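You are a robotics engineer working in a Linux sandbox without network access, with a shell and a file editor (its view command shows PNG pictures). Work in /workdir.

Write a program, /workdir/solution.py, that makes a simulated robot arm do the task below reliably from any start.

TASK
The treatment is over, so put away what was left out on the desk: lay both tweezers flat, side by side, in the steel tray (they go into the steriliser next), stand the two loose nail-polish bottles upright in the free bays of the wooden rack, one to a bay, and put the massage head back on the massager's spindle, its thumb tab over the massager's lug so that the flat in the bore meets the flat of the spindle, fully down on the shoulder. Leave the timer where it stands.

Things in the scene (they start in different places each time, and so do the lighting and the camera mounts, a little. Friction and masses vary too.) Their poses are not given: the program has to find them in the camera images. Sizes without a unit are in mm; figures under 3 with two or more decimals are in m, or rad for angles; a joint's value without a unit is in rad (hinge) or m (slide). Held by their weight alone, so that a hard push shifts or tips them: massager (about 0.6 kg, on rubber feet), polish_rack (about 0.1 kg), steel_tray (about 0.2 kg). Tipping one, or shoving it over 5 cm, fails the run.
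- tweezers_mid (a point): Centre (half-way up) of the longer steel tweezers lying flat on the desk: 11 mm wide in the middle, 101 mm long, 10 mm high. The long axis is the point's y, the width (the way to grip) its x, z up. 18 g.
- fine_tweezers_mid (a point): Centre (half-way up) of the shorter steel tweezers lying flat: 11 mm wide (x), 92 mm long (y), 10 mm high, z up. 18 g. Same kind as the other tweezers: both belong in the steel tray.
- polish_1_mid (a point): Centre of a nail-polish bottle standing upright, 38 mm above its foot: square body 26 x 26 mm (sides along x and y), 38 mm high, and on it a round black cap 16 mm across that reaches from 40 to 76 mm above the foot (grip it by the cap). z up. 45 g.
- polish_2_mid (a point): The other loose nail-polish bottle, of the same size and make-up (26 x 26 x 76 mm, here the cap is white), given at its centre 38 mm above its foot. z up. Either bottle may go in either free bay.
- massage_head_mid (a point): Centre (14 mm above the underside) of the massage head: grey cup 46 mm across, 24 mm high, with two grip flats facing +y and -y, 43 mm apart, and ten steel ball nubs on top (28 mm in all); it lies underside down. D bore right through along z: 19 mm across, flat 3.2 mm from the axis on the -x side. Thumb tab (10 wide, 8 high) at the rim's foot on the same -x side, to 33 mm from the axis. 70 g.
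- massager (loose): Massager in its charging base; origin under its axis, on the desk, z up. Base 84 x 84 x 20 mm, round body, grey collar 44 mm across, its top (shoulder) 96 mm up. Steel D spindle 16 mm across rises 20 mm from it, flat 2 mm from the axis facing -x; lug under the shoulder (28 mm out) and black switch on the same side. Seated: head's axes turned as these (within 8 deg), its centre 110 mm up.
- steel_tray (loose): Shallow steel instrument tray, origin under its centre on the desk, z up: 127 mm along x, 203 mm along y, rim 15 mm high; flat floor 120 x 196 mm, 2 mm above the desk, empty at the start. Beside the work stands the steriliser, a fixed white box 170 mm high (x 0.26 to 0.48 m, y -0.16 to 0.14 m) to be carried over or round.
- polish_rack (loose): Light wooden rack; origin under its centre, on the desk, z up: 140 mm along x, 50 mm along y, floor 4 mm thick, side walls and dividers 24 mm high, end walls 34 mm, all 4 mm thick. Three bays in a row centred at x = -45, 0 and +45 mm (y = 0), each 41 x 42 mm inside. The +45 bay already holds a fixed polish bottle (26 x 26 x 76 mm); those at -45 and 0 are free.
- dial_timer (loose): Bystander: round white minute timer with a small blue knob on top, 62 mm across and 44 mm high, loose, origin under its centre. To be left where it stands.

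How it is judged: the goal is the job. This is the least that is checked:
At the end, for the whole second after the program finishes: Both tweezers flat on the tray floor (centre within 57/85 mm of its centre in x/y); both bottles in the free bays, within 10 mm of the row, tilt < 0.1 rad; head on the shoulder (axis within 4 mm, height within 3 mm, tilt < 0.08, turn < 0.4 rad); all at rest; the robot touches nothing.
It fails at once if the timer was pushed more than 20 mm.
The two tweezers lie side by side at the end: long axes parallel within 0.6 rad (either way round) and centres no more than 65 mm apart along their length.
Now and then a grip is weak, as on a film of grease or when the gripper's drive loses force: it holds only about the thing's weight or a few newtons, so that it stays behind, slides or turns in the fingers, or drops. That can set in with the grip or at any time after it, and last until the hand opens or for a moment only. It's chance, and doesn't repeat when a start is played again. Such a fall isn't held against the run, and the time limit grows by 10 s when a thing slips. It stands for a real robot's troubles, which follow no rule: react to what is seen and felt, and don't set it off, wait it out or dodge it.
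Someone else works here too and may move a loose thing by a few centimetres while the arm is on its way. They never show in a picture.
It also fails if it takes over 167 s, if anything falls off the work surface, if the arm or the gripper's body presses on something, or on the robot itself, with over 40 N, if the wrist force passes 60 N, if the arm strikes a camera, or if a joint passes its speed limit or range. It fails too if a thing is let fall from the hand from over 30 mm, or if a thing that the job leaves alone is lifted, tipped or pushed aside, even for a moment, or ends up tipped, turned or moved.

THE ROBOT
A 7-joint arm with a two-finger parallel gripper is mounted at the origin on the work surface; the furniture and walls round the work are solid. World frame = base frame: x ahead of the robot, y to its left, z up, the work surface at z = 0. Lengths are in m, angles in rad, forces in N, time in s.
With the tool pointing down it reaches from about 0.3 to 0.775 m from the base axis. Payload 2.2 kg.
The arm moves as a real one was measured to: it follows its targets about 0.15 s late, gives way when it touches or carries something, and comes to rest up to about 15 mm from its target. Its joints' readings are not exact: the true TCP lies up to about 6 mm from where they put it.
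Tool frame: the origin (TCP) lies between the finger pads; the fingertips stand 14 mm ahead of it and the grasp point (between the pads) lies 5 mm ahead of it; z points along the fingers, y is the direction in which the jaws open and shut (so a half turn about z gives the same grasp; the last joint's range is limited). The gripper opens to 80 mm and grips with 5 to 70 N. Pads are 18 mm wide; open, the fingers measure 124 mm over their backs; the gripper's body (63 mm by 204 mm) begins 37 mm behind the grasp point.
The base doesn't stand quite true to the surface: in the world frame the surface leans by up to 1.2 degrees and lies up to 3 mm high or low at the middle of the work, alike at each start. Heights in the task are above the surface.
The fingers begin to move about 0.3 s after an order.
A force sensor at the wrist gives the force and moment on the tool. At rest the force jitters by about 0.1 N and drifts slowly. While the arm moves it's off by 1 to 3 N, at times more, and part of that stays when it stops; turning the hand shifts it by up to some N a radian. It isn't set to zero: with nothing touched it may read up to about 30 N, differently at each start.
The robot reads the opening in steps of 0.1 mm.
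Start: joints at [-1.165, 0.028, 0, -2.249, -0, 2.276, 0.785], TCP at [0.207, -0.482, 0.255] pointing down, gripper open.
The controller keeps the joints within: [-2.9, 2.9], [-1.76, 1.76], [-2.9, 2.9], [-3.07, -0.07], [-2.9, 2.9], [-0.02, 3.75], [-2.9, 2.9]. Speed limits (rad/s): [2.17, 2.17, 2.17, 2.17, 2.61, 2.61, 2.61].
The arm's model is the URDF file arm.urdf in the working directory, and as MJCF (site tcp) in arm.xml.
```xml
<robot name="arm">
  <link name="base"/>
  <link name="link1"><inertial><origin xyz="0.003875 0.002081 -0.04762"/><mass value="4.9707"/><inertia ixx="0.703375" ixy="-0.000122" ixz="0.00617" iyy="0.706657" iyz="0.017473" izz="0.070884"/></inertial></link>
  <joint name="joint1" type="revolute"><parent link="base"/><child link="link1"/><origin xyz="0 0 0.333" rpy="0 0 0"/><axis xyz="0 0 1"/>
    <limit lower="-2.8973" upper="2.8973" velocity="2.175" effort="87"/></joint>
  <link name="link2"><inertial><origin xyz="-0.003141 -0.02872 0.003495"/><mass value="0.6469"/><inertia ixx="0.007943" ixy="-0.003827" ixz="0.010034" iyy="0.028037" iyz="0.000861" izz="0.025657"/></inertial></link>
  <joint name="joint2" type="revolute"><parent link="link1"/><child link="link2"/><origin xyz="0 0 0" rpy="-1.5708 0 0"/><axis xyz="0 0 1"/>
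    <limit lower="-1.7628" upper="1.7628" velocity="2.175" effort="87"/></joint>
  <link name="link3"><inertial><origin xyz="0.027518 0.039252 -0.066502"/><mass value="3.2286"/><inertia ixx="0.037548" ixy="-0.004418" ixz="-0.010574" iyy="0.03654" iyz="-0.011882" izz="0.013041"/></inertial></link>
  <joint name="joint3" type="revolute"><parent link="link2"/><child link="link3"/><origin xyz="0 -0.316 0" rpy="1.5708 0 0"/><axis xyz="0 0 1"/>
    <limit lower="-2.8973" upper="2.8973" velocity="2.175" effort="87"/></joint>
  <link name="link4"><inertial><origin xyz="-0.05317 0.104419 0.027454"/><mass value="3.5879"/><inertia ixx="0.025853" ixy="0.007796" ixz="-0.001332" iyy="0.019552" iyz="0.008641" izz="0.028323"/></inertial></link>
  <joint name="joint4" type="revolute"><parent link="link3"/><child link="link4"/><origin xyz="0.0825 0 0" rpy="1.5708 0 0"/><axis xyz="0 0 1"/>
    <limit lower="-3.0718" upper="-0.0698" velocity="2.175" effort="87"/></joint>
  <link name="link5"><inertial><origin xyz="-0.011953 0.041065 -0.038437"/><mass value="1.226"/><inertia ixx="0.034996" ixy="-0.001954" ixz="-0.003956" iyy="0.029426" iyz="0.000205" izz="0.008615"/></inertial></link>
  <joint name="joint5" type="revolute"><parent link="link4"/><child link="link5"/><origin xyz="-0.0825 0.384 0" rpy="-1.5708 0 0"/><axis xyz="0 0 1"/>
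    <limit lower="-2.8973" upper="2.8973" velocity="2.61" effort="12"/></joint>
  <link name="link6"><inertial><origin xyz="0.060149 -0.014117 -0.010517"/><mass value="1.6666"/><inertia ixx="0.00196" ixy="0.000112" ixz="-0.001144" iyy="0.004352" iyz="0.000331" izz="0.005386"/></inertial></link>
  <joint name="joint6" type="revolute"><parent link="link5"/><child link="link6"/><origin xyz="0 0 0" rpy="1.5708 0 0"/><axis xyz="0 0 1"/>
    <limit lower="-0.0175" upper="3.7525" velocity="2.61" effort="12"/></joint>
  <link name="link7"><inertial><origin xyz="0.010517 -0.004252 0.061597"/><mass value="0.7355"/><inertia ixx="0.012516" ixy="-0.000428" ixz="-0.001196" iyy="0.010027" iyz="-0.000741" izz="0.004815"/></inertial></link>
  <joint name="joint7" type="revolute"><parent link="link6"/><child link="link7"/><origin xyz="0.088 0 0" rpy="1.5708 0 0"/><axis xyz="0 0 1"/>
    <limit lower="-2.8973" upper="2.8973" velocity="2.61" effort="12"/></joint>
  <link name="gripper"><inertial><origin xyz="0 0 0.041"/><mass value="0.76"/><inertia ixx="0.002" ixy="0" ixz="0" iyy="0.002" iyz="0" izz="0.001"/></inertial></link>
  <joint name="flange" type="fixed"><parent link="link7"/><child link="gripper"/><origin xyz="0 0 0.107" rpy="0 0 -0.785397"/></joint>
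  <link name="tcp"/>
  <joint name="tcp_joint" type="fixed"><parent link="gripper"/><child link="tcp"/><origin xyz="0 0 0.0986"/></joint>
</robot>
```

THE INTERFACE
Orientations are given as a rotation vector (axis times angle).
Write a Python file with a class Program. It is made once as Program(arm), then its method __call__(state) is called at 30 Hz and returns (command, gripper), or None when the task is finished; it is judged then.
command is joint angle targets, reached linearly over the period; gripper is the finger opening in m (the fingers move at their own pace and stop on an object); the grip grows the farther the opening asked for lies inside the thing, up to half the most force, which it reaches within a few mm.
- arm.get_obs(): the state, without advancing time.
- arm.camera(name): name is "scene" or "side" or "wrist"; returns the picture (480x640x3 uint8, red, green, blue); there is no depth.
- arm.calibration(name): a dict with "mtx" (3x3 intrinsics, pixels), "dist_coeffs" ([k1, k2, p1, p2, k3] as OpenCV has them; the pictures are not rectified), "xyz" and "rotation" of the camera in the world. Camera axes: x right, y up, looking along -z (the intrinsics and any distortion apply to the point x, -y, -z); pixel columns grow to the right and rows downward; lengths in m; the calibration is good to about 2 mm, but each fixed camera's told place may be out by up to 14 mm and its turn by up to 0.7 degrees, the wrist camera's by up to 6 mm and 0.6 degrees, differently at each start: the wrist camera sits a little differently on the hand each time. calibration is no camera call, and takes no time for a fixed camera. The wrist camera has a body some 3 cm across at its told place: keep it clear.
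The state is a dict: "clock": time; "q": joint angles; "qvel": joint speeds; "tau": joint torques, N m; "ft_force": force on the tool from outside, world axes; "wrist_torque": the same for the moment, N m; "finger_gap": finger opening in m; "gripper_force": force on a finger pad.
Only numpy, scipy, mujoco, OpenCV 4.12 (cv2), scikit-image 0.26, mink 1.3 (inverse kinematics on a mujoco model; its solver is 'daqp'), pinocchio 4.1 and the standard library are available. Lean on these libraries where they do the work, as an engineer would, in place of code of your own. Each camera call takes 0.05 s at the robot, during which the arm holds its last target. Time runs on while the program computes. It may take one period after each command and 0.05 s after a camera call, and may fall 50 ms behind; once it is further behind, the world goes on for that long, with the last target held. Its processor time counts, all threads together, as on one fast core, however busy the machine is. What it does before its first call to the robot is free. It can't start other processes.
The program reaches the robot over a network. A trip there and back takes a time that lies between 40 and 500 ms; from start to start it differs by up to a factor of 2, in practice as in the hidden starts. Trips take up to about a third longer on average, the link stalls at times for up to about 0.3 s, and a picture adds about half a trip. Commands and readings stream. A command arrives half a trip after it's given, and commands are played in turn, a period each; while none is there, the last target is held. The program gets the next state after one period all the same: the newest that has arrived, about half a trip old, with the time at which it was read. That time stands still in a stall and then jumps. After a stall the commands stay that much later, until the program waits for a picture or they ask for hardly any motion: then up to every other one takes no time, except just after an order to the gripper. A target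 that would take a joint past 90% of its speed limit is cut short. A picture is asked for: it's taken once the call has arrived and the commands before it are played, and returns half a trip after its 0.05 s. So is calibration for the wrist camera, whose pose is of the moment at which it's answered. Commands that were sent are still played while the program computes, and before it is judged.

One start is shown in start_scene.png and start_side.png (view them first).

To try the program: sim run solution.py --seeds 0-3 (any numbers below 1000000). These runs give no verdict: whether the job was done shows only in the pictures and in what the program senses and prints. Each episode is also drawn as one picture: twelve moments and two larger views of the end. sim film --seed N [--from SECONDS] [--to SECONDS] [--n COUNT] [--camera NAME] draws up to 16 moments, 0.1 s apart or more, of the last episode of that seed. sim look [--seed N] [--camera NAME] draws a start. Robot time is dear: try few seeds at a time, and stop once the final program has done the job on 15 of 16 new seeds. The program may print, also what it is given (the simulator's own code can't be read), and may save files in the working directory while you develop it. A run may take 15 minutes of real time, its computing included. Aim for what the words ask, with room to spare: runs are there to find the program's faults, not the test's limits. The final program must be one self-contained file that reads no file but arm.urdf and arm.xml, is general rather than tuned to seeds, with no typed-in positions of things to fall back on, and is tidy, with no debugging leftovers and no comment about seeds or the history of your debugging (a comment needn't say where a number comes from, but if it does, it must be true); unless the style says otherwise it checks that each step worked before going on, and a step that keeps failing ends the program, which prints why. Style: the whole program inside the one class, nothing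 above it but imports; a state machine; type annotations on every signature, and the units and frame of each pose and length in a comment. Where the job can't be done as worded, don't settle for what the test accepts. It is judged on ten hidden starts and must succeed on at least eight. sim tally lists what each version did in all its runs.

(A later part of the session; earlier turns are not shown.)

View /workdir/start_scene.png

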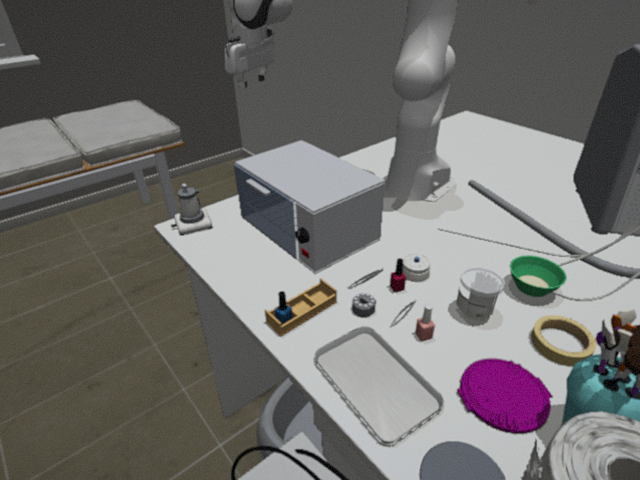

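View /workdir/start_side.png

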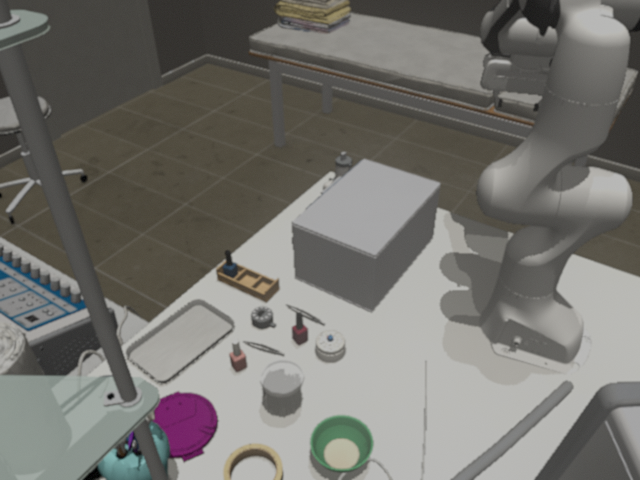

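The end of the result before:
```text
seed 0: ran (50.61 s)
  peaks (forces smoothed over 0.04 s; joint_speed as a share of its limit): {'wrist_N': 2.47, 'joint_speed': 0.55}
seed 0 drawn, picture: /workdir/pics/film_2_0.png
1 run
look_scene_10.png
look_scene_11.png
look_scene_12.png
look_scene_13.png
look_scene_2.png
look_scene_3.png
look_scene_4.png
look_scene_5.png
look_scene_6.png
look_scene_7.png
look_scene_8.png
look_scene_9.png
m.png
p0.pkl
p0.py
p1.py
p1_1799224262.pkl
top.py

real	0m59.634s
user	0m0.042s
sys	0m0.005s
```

```bash
cd /workdir && mv dev/p1_*.pkl dev/p1.pkl && cat > dev/a1.py <<'E'
import pickle,numpy as np,cv2,mujoco
from scipy.spatial.transform import Rotation as R
np.set_printoptions(precision=2,suppress=True,linewidth=200)
d=pickle.load(open('dev/p1.pkl','rb'))
m=mujoco.MjModel.from_xml_path('arm.xml'); dd=mujoco.MjData(m)
def fk(q):
    dd.qpos[:]=q; mujoco.mj_kinematics(m,dd); return dd.site_xpos[0].copy(),dd.site_xmat[0].reshape(3,3).copy()
for s in d['shots']:
    p,Rt=fk(s['c']['q']); cal=s['cal']; pc,Rc=fk(s['q'])
    print(p*1000,'err',(p-pc)*1000,np.degrees(R.from_matrix(Rt@Rc.T).as_rotvec()),'dq',(s['c']['q']-s['q'])*1000,'cam',Rt.T@(cal['xyz']-p)*1000,np.degrees(R.from_matrix(Rt.T@R.from_rotvec(cal['rotation']).as_matrix()@np.diag([1,-1,-1])).as_rotvec()), s['c']['ft_force'], s['c']['finger_gap'])
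ims=[s['im'][...,::-1] for s in d['shots']]
cv2.imwrite('dev/m.png',np.vstack([np.hstack(ims[i:i+3]) for i in (1,4,7,10)]))
try:
    import matplotlib; print('mpl')
except Exception as e: print(e)
E
python dev/a1.py
```

View /workdir/dev/m.png

View /workdir/pics/film_2_0.png

```text
[ 207.22 -482.3   253.07] err [-0.   -0.02  0.02] [-0. -0.  0.] dq [ 0.01  0.01 -0.03  0.04 -0.01  0.03 -0.03] cam [ 77.93  10.2  -80.15] [-16.66 -16.61  88.77] [  7.04  13.52 -22.6 ] 0.080464
[ 499.93 -239.78  277.04] err [-0.07  0.22 -2.96] [-0.5  -1.2  -1.01] dq [-14.54  -7.23  14.77 -23.29   0.01  38.71  17.73] cam [ 77.94  10.21 -80.15] [-16.66 -16.61  88.77] [  1.21  11.36 -23.  ] 0.080036
[ 499.38 -239.29  177.66] err [-0.62  0.71 -2.34] [ 0.65  0.91 -1.03] dq [-14.56   8.99  14.65  11.19   0.04 -21.48  17.62] cam [ 77.94  10.2  -80.15] [-16.66 -16.61  88.77] [  1.26  11.41 -22.44] 0.080036
[ 498.86 -240.31  177.63] err [-1.14 -0.31 -2.37] [0.64 0.92 1.19] dq [-13.91   9.01  12.05  11.14   0.1  -21.48 -22.98] cam [ 77.96  10.2  -80.18] [-16.66 -16.61  88.77] [  4.73  13.4  -22.5 ] 0.080036
[ 502.1  -241.04  295.98] err [ 2.1  -1.04 -4.02] [-0.43 -1.01 -1.01] dq [-12.13   1.81  12.06 -13.38  -0.02  34.39  17.58] cam [ 77.95  10.21 -80.19] [-16.66 -16.61  88.77] [  1.2   11.45 -22.78] 0.080036
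[448.35 298.19 297.15] err [-1.65 -1.81 -2.85] [ 0.2  -0.3   1.21] dq [-15.8   -6.68  14.7  -17.57   0.01  17.21 -22.22] cam [ 77.96  10.22 -80.19] [-16.66 -16.61  88.77] [  1.11  11.19 -22.72] 0.080036
[351.47 300.49 216.25] err [ 1.47  0.49 -3.75] [-1.07  1.21  1.16] dq [-13.92  22.69  12.88  22.57   0.04 -28.08 -21.37] cam [ 77.96  10.22 -80.19] [-16.66 -16.61  88.77] [  1.18  11.18 -22.64] 0.080036
[351.26 301.48 216.43] err [ 1.26  1.48 -3.57] [-1.    1.08 -1.  ] dq [-11.53  22.66  12.42  22.47   0.01 -25.52  18.22] cam [ 77.93  10.21 -80.17] [-16.66 -16.61  88.77] [  2.7    3.46 -22.43] 0.080036
[347.17 298.54 117.55] err [-2.83 -1.46 -2.45] [-0.56  0.81 -1.  ] dq [-11.53   3.58  12.38   1.43   0.08 -14.87  18.12] cam [ 77.94  10.18 -80.17] [-16.66 -16.61  88.76] [  2.55   3.62 -22.32] 0.080036
[355.88 298.24 119.58] err [-4.12 -1.76 -0.42] [-0.29  0.36  1.31] dq [  2.38  -6.41   0.36  -8.72   0.05  -5.8  -20.1 ] cam [ 77.94  10.21 -80.15] [-16.66 -16.61  88.77] [  1.15  11.38 -22.51] 0.080036
[518.34 381.12 197.  ] err [-1.66  1.12 -3.  ] [ 0.59 -0.93 -0.94] dq [  6.45  -5.84  -3.54 -22.91   0.09  36.25  19.61] cam [ 77.95  10.21 -80.15] [-16.66 -16.61  88.77] [  1.15  11.31 -22.4 ] 0.080036
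[521.98 250.89 195.76] err [ 1.98  0.89 -4.24] [-0.78  1.19 -1.03] dq [ 11.36  22.29 -11.18  26.74   0.11 -29.12  18.5 ] cam [ 77.94  10.18 -80.17] [-16.66 -16.61  88.77] [  1.2   11.43 -22.37] 0.080036
[521.56 252.68 195.55] err [ 1.56  2.68 -4.45] [-0.57  1.07 -0.69] dq [  5.55  22.29  -2.49  25.23   0.04 -24.11  15.23] cam [ 77.95  10.19 -80.18] [-16.66 -16.61  88.77] [  1.1   11.13 -22.71] 0.040018
[521.54 252.69 195.52] err [ 1.54  2.69 -4.48] [-0.57  1.07 -0.69] dq [  5.57  22.32  -2.48  25.2    0.05 -24.1   15.25] cam [ 77.97  10.2  -80.21] [-16.65 -16.61  88.77] [  1.07  11.25 -22.62] 0.000428
No module named 'matplotlib'
```

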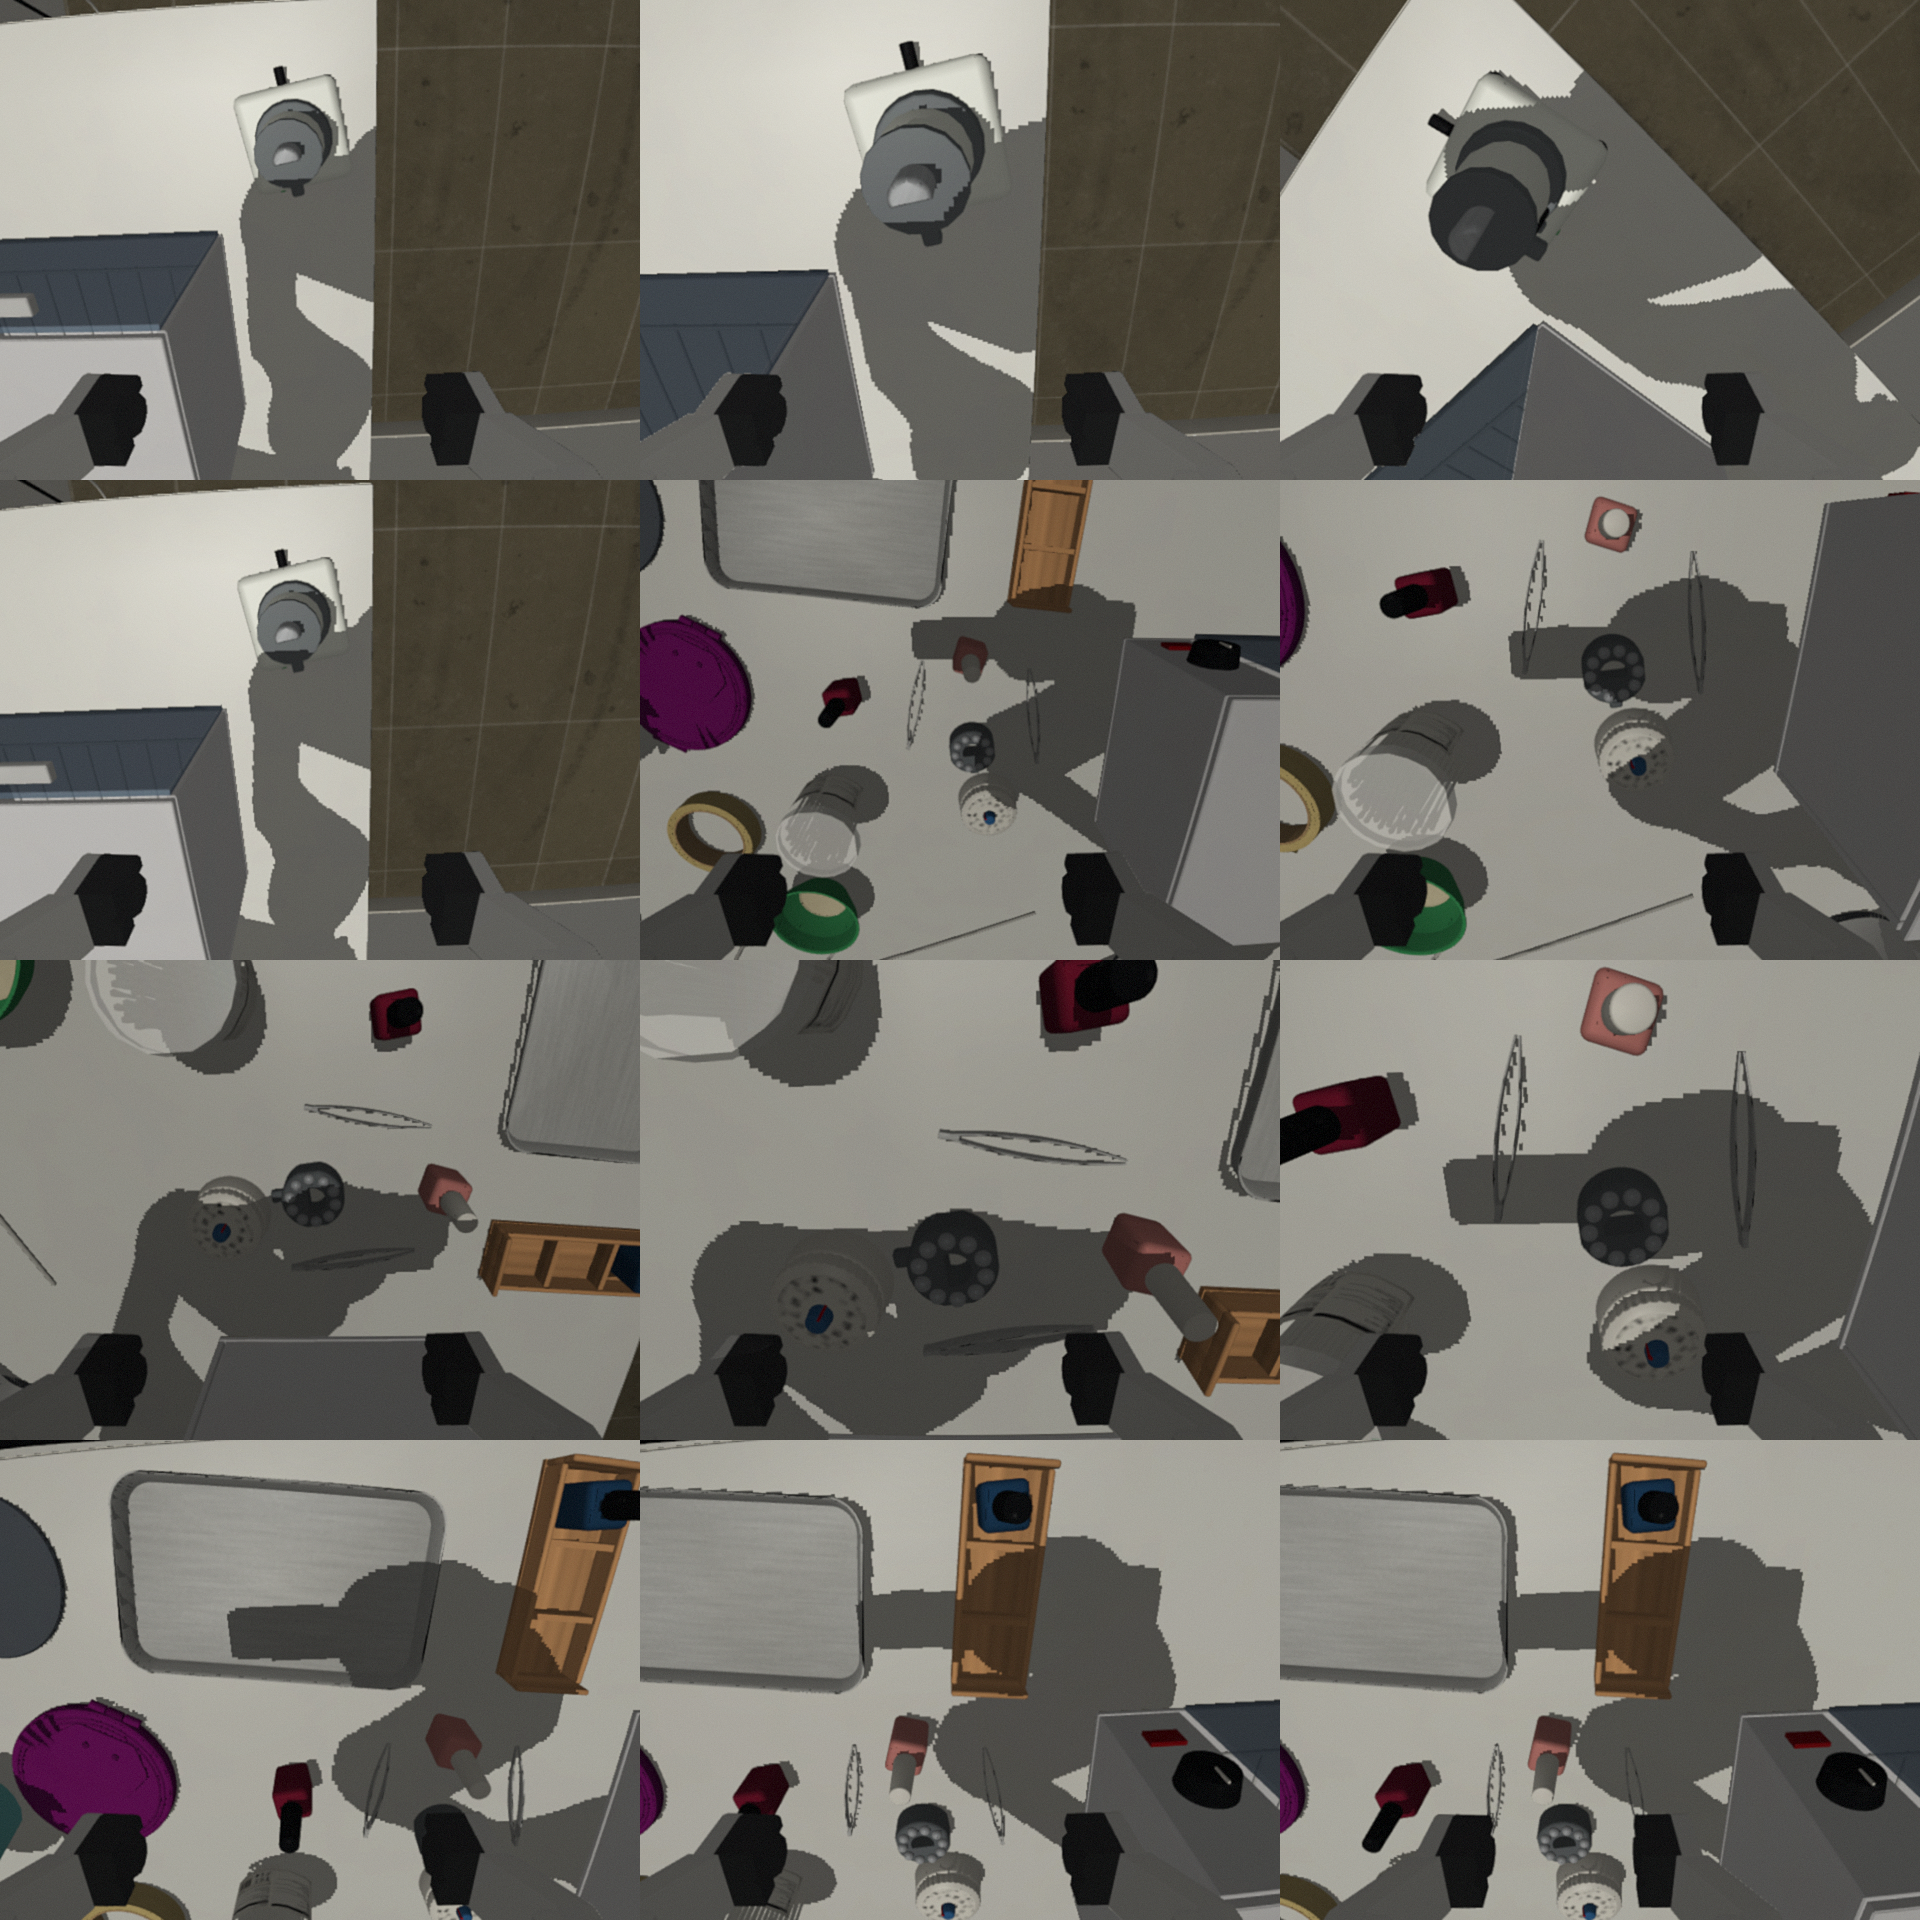

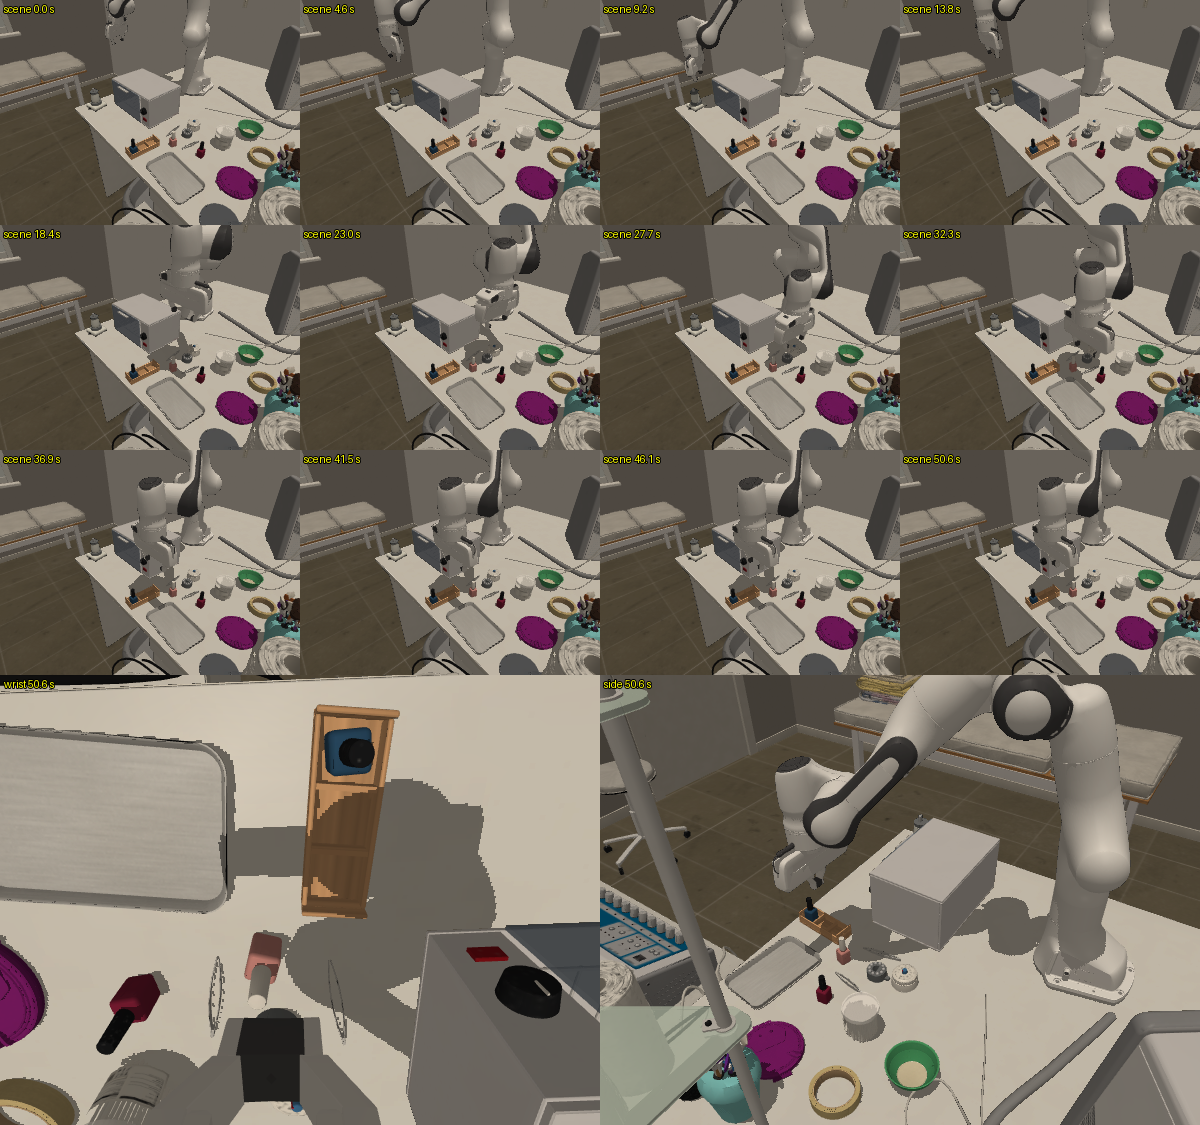

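```bash
cd /workdir && cat > dev/pl.py <<'E'
import numpy as np,cv2
COL=[(0,0,255),(0,150,0),(255,0,0),(0,150,200),(200,0,200),(0,0,0),(150,150,0)]
def panel(series,title='',W=1800,H=220,xr=None):
    im=np.full((H,W,3),255,np.uint8)
    if xr is None: xr=(min(np.min(t) for t,y in series),max(np.max(t) for t,y in series))
    ys=np.concatenate([np.asarray(y)[(np.asarray(t)>=xr[0])&(np.asarray(t)<=xr[1])] for t,y in series]); lo,hi=ys.min(),ys.max(); 
    if hi-lo<1e-9: hi=lo+1
    X=lambda t:((np.asarray(t)-xr[0])/(xr[1]-xr[0])*(W-70)+60); Y=lambda y:(H-15-(np.asarray(y)-lo)/(hi-lo)*(H-30))
    for v in np.linspace(lo,hi,5):
        cv2.line(im,(60,int(Y(v))),(W,int(Y(v))),(225,)*3); cv2.putText(im,f'{v:.4g}',(0,int(Y(v))+4),0,0.4,(0,0,0))
    if lo<0<hi: cv2.line(im,(60,int(Y(0))),(W,int(Y(0))),(150,)*3)
    st=max(1,int((xr[1]-xr[0])/25))
    for v in np.arange(np.ceil(xr[0]),xr[1],st):
        cv2.line(im,(int(X(v)),0),(int(X(v)),H),(225,)*3); cv2.putText(im,f'{v:.0f}',(int(X(v)),H-2),0,0.4,(0,0,0))
    for i,(t,y) in enumerate(series):
        k=(np.asarray(t)>=xr[0])&(np.asarray(t)<=xr[1])
        cv2.polylines(im,[np.c_[X(t),Y(y)][k].astype(np.int32)],False,COL[i%7],1,cv2.LINE_AA)
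    cv2.putText(im,title,(70,14),0,0.5,(0,0,0))
    return im
E
cat > dev/a2.py <<'E'
import pickle,numpy as np,cv2,sys
sys.path.insert(0,'dev'); from pl import *
d=pickle.load(open('dev/p1.pkl','rb'))
L=d['log'][1:]
t=np.array([l[0]['clock'] for l in L]); q=np.array([l[0]['q'] for l in L]); c=np.array([l[1] for l in L]); F=np.array([l[0]['ft_force'] for l in L]); tau=np.array([l[0]['tau'] for l in L])
P=[panel([(t,c[:,j]),(t,q[:,j])],f'j{j+1}') for j in range(7)]+[panel([(t,F[:,j]-F[200,j]) for j in range(3)],'F')]
cv2.imwrite('dev/m.png',np.vstack(P))
P=[panel([(t,c[:,j]*1000),(t,q[:,j]*1000)],f'j{j+1}',xr=(36.5,48)) for j in range(7)]
cv2.imwrite('dev/m2.png',np.vstack(P))
E
python dev/a2.py
```

View /workdir/dev/m.png

View /workdir/dev/m2.png

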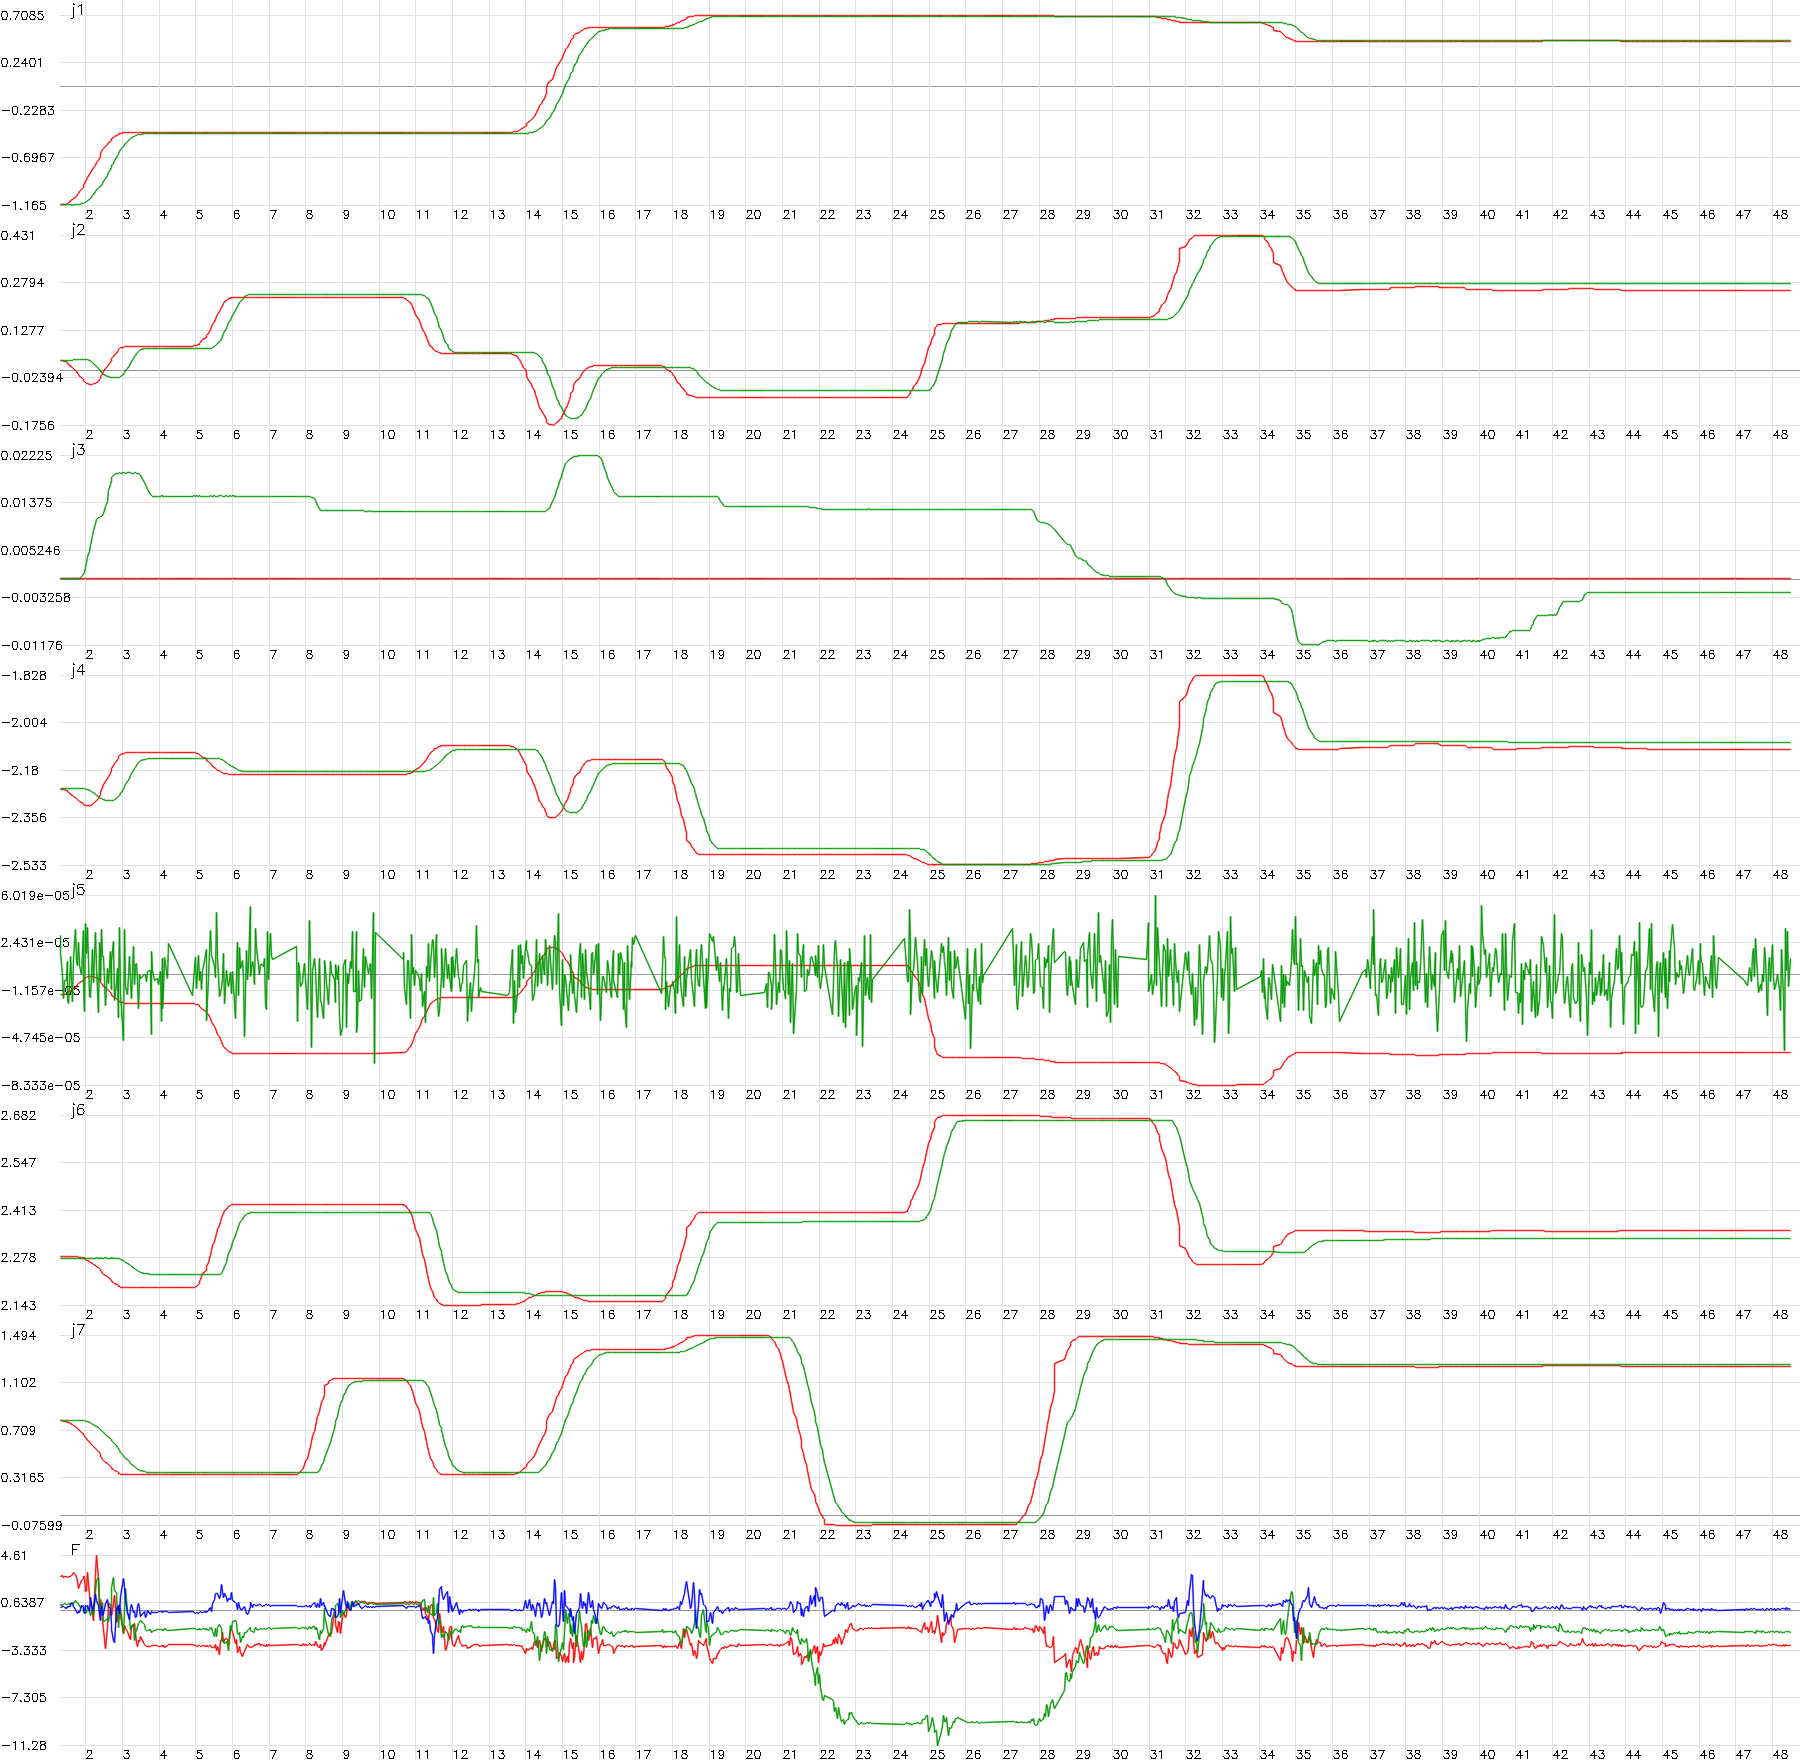

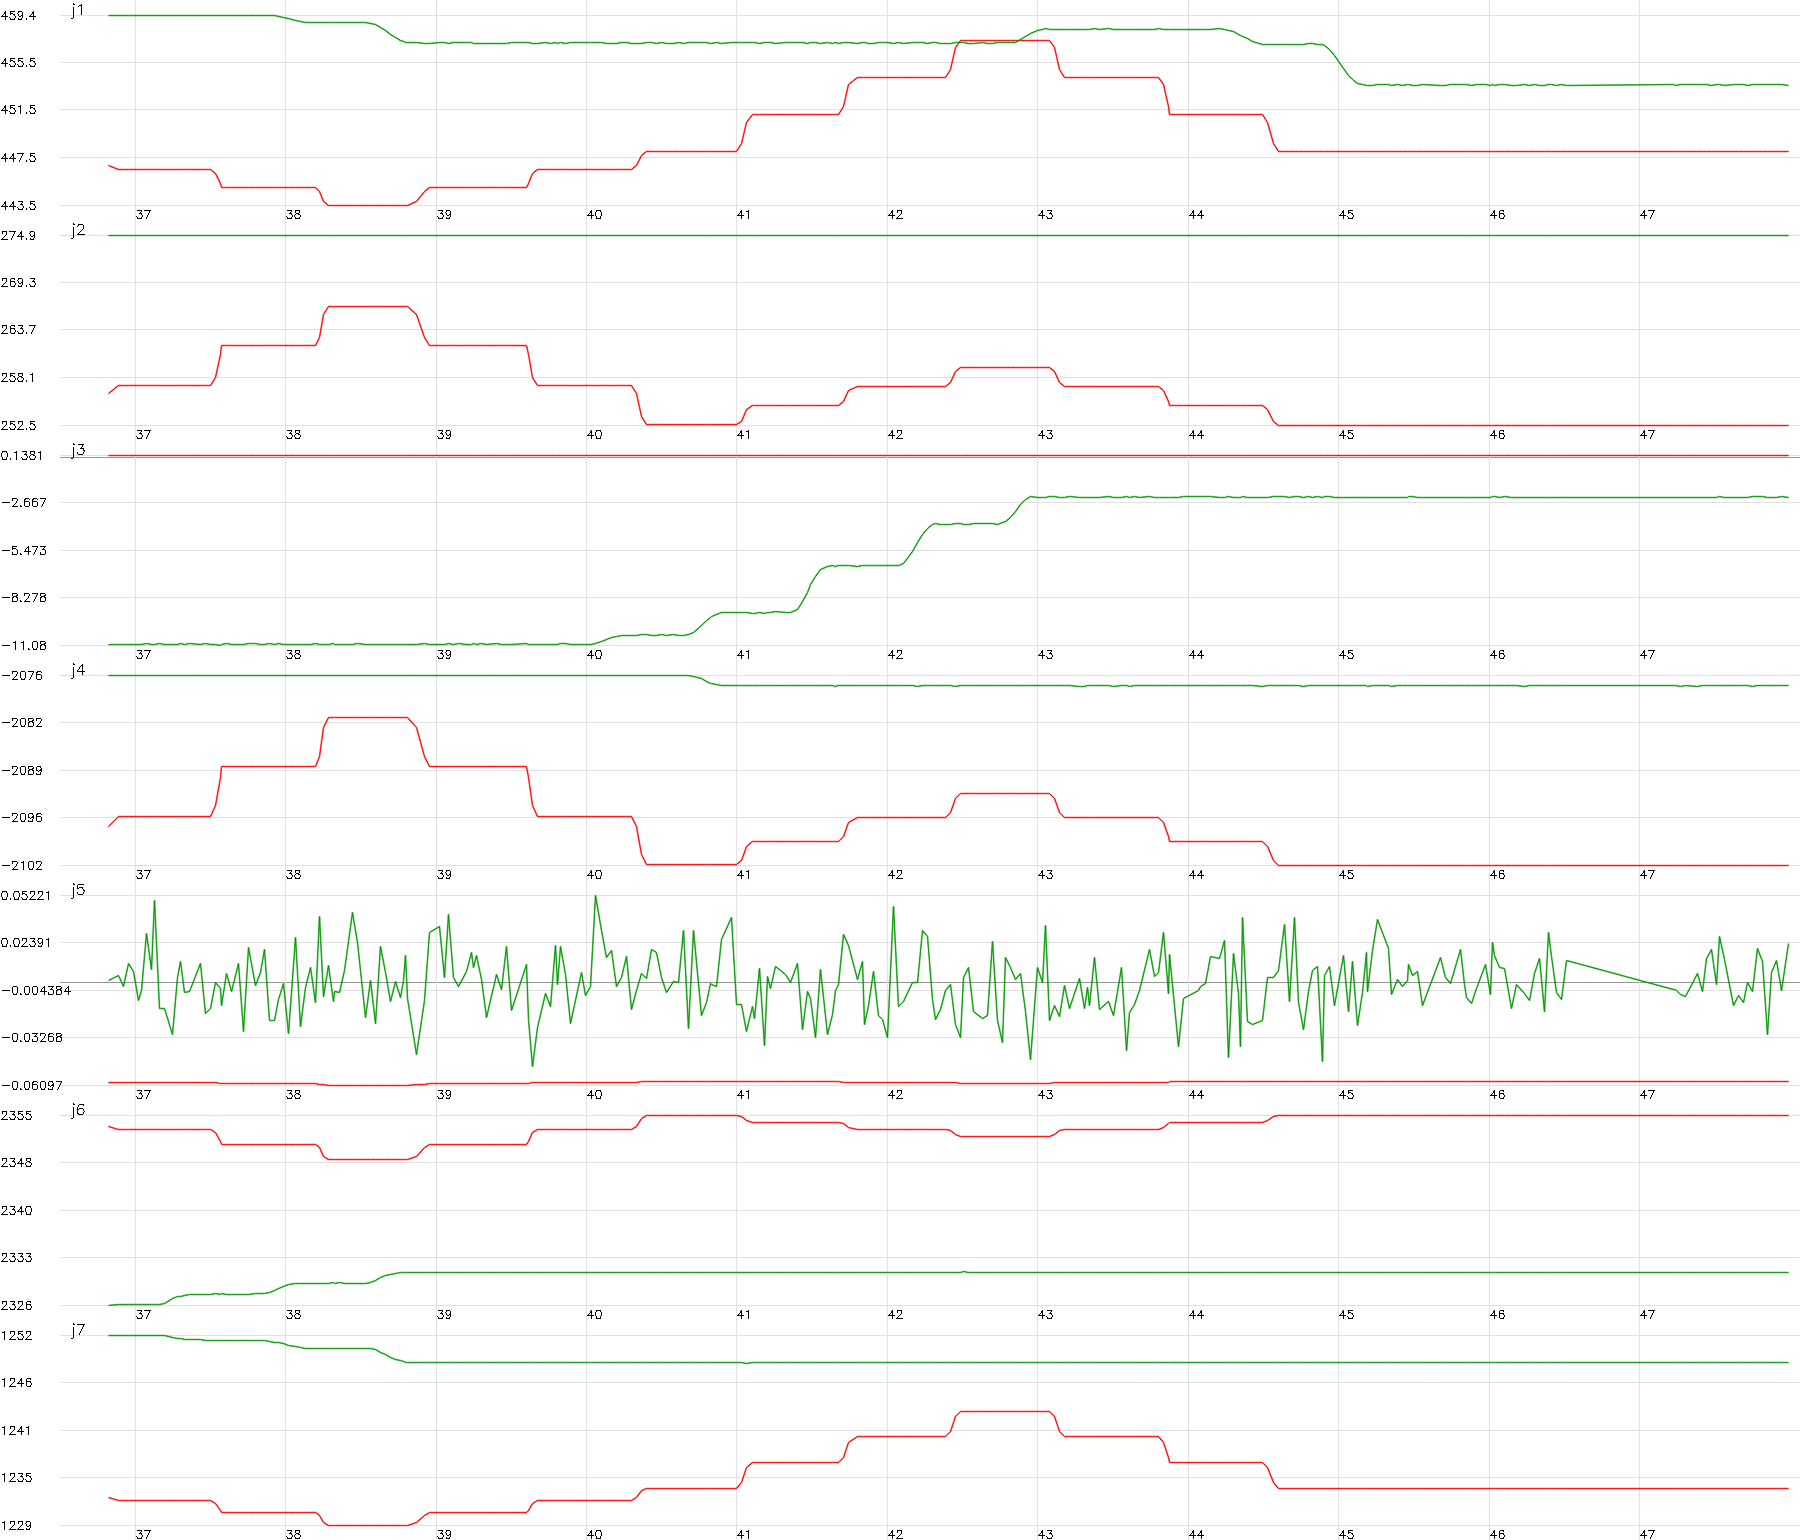

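```bash
cd /workdir && cat > dev/a3.py <<'E'
import pickle,numpy as np,cv2,sys,mujoco
from scipy.optimize import least_squares
np.set_printoptions(precision=2,suppress=True,linewidth=200)
sys.path.insert(0,'dev'); from pl import *
d=pickle.load(open('dev/p1.pkl','rb'))
L=d['log'][1:]
t=np.array([l[0]['clock'] for l in L]); q=np.array([l[0]['q'] for l in L]); c=np.array([l[1] for l in L]); tau=np.array([l[0]['tau'] for l in L]); qd=np.array([l[0]['qvel'] for l in L])
m=mujoco.MjModel.from_xml_path('arm.xml'); dd=mujoco.MjData(m)
G=[];Js=[];Jf=[]
for qq in q:
    dd.qpos[:]=qq; mujoco.mj_forward(m,dd); G.append(dd.qfrc_bias.copy())
    J=np.zeros((6,7)); mujoco.mj_jacSite(m,dd,J[:3],J[3:],0); Js.append(J)
    J=np.zeros((6,7)); mujoco.mj_jacBody(m,dd,J[:3],J[3:],m.nbody-1); Jf.append(J)
G=np.array(G); r=tau-G; Js=np.array(Js);Jf=np.array(Jf)
P=[panel([(t,r[:,j]),(t,np.clip(qd[:,j]*20,-1,1))],f'j{j+1}') for j in range(7)]
cv2.imwrite('dev/m.png',np.vstack(P))
rest=np.array([i>=18 and np.abs(c[i-18:i+1]-c[i]).max()<1e-6 and np.abs(qd[i]).max()<0.01 for i in range(len(t))])
print(rest.sum())
e=(c-q)[rest]
for name,J in (('tcp',Js),('flange',Jf)):
    J=J[rest]
    def f(x):
        Kx=np.r_[[x[7]]*3,[x[8]]*3]
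        return (x[:7]*e+np.einsum('nij,i,nik,nk->nj',J,Kx,J,e)+x[9:16]-r[rest]).ravel()
    s=least_squares(f,np.r_[[30]*7,500,15,[0]*7]); print(name,s.x,np.std(s.fun.reshape(-1,7),0))
E
python dev/a3.py
```

View /workdir/dev/m.png

```text
213
tcp [ 38.22  53.32  49.7   36.35  59.96  26.49  18.17 481.02   6.27   0.17  -0.61   0.15   0.01  -0.03  -0.01  -0.04] [0.15 0.14 0.14 0.15 0.1  0.05 0.02]
flange [ 28.77  35.11  58.76  25.83 212.41  26.86  13.77 665.66  10.96   0.25  -0.41   0.22  -0.15  -0.02  -0.07  -0.04] [0.16 0.05 0.15 0.03 0.05 0.02 0.01]
```

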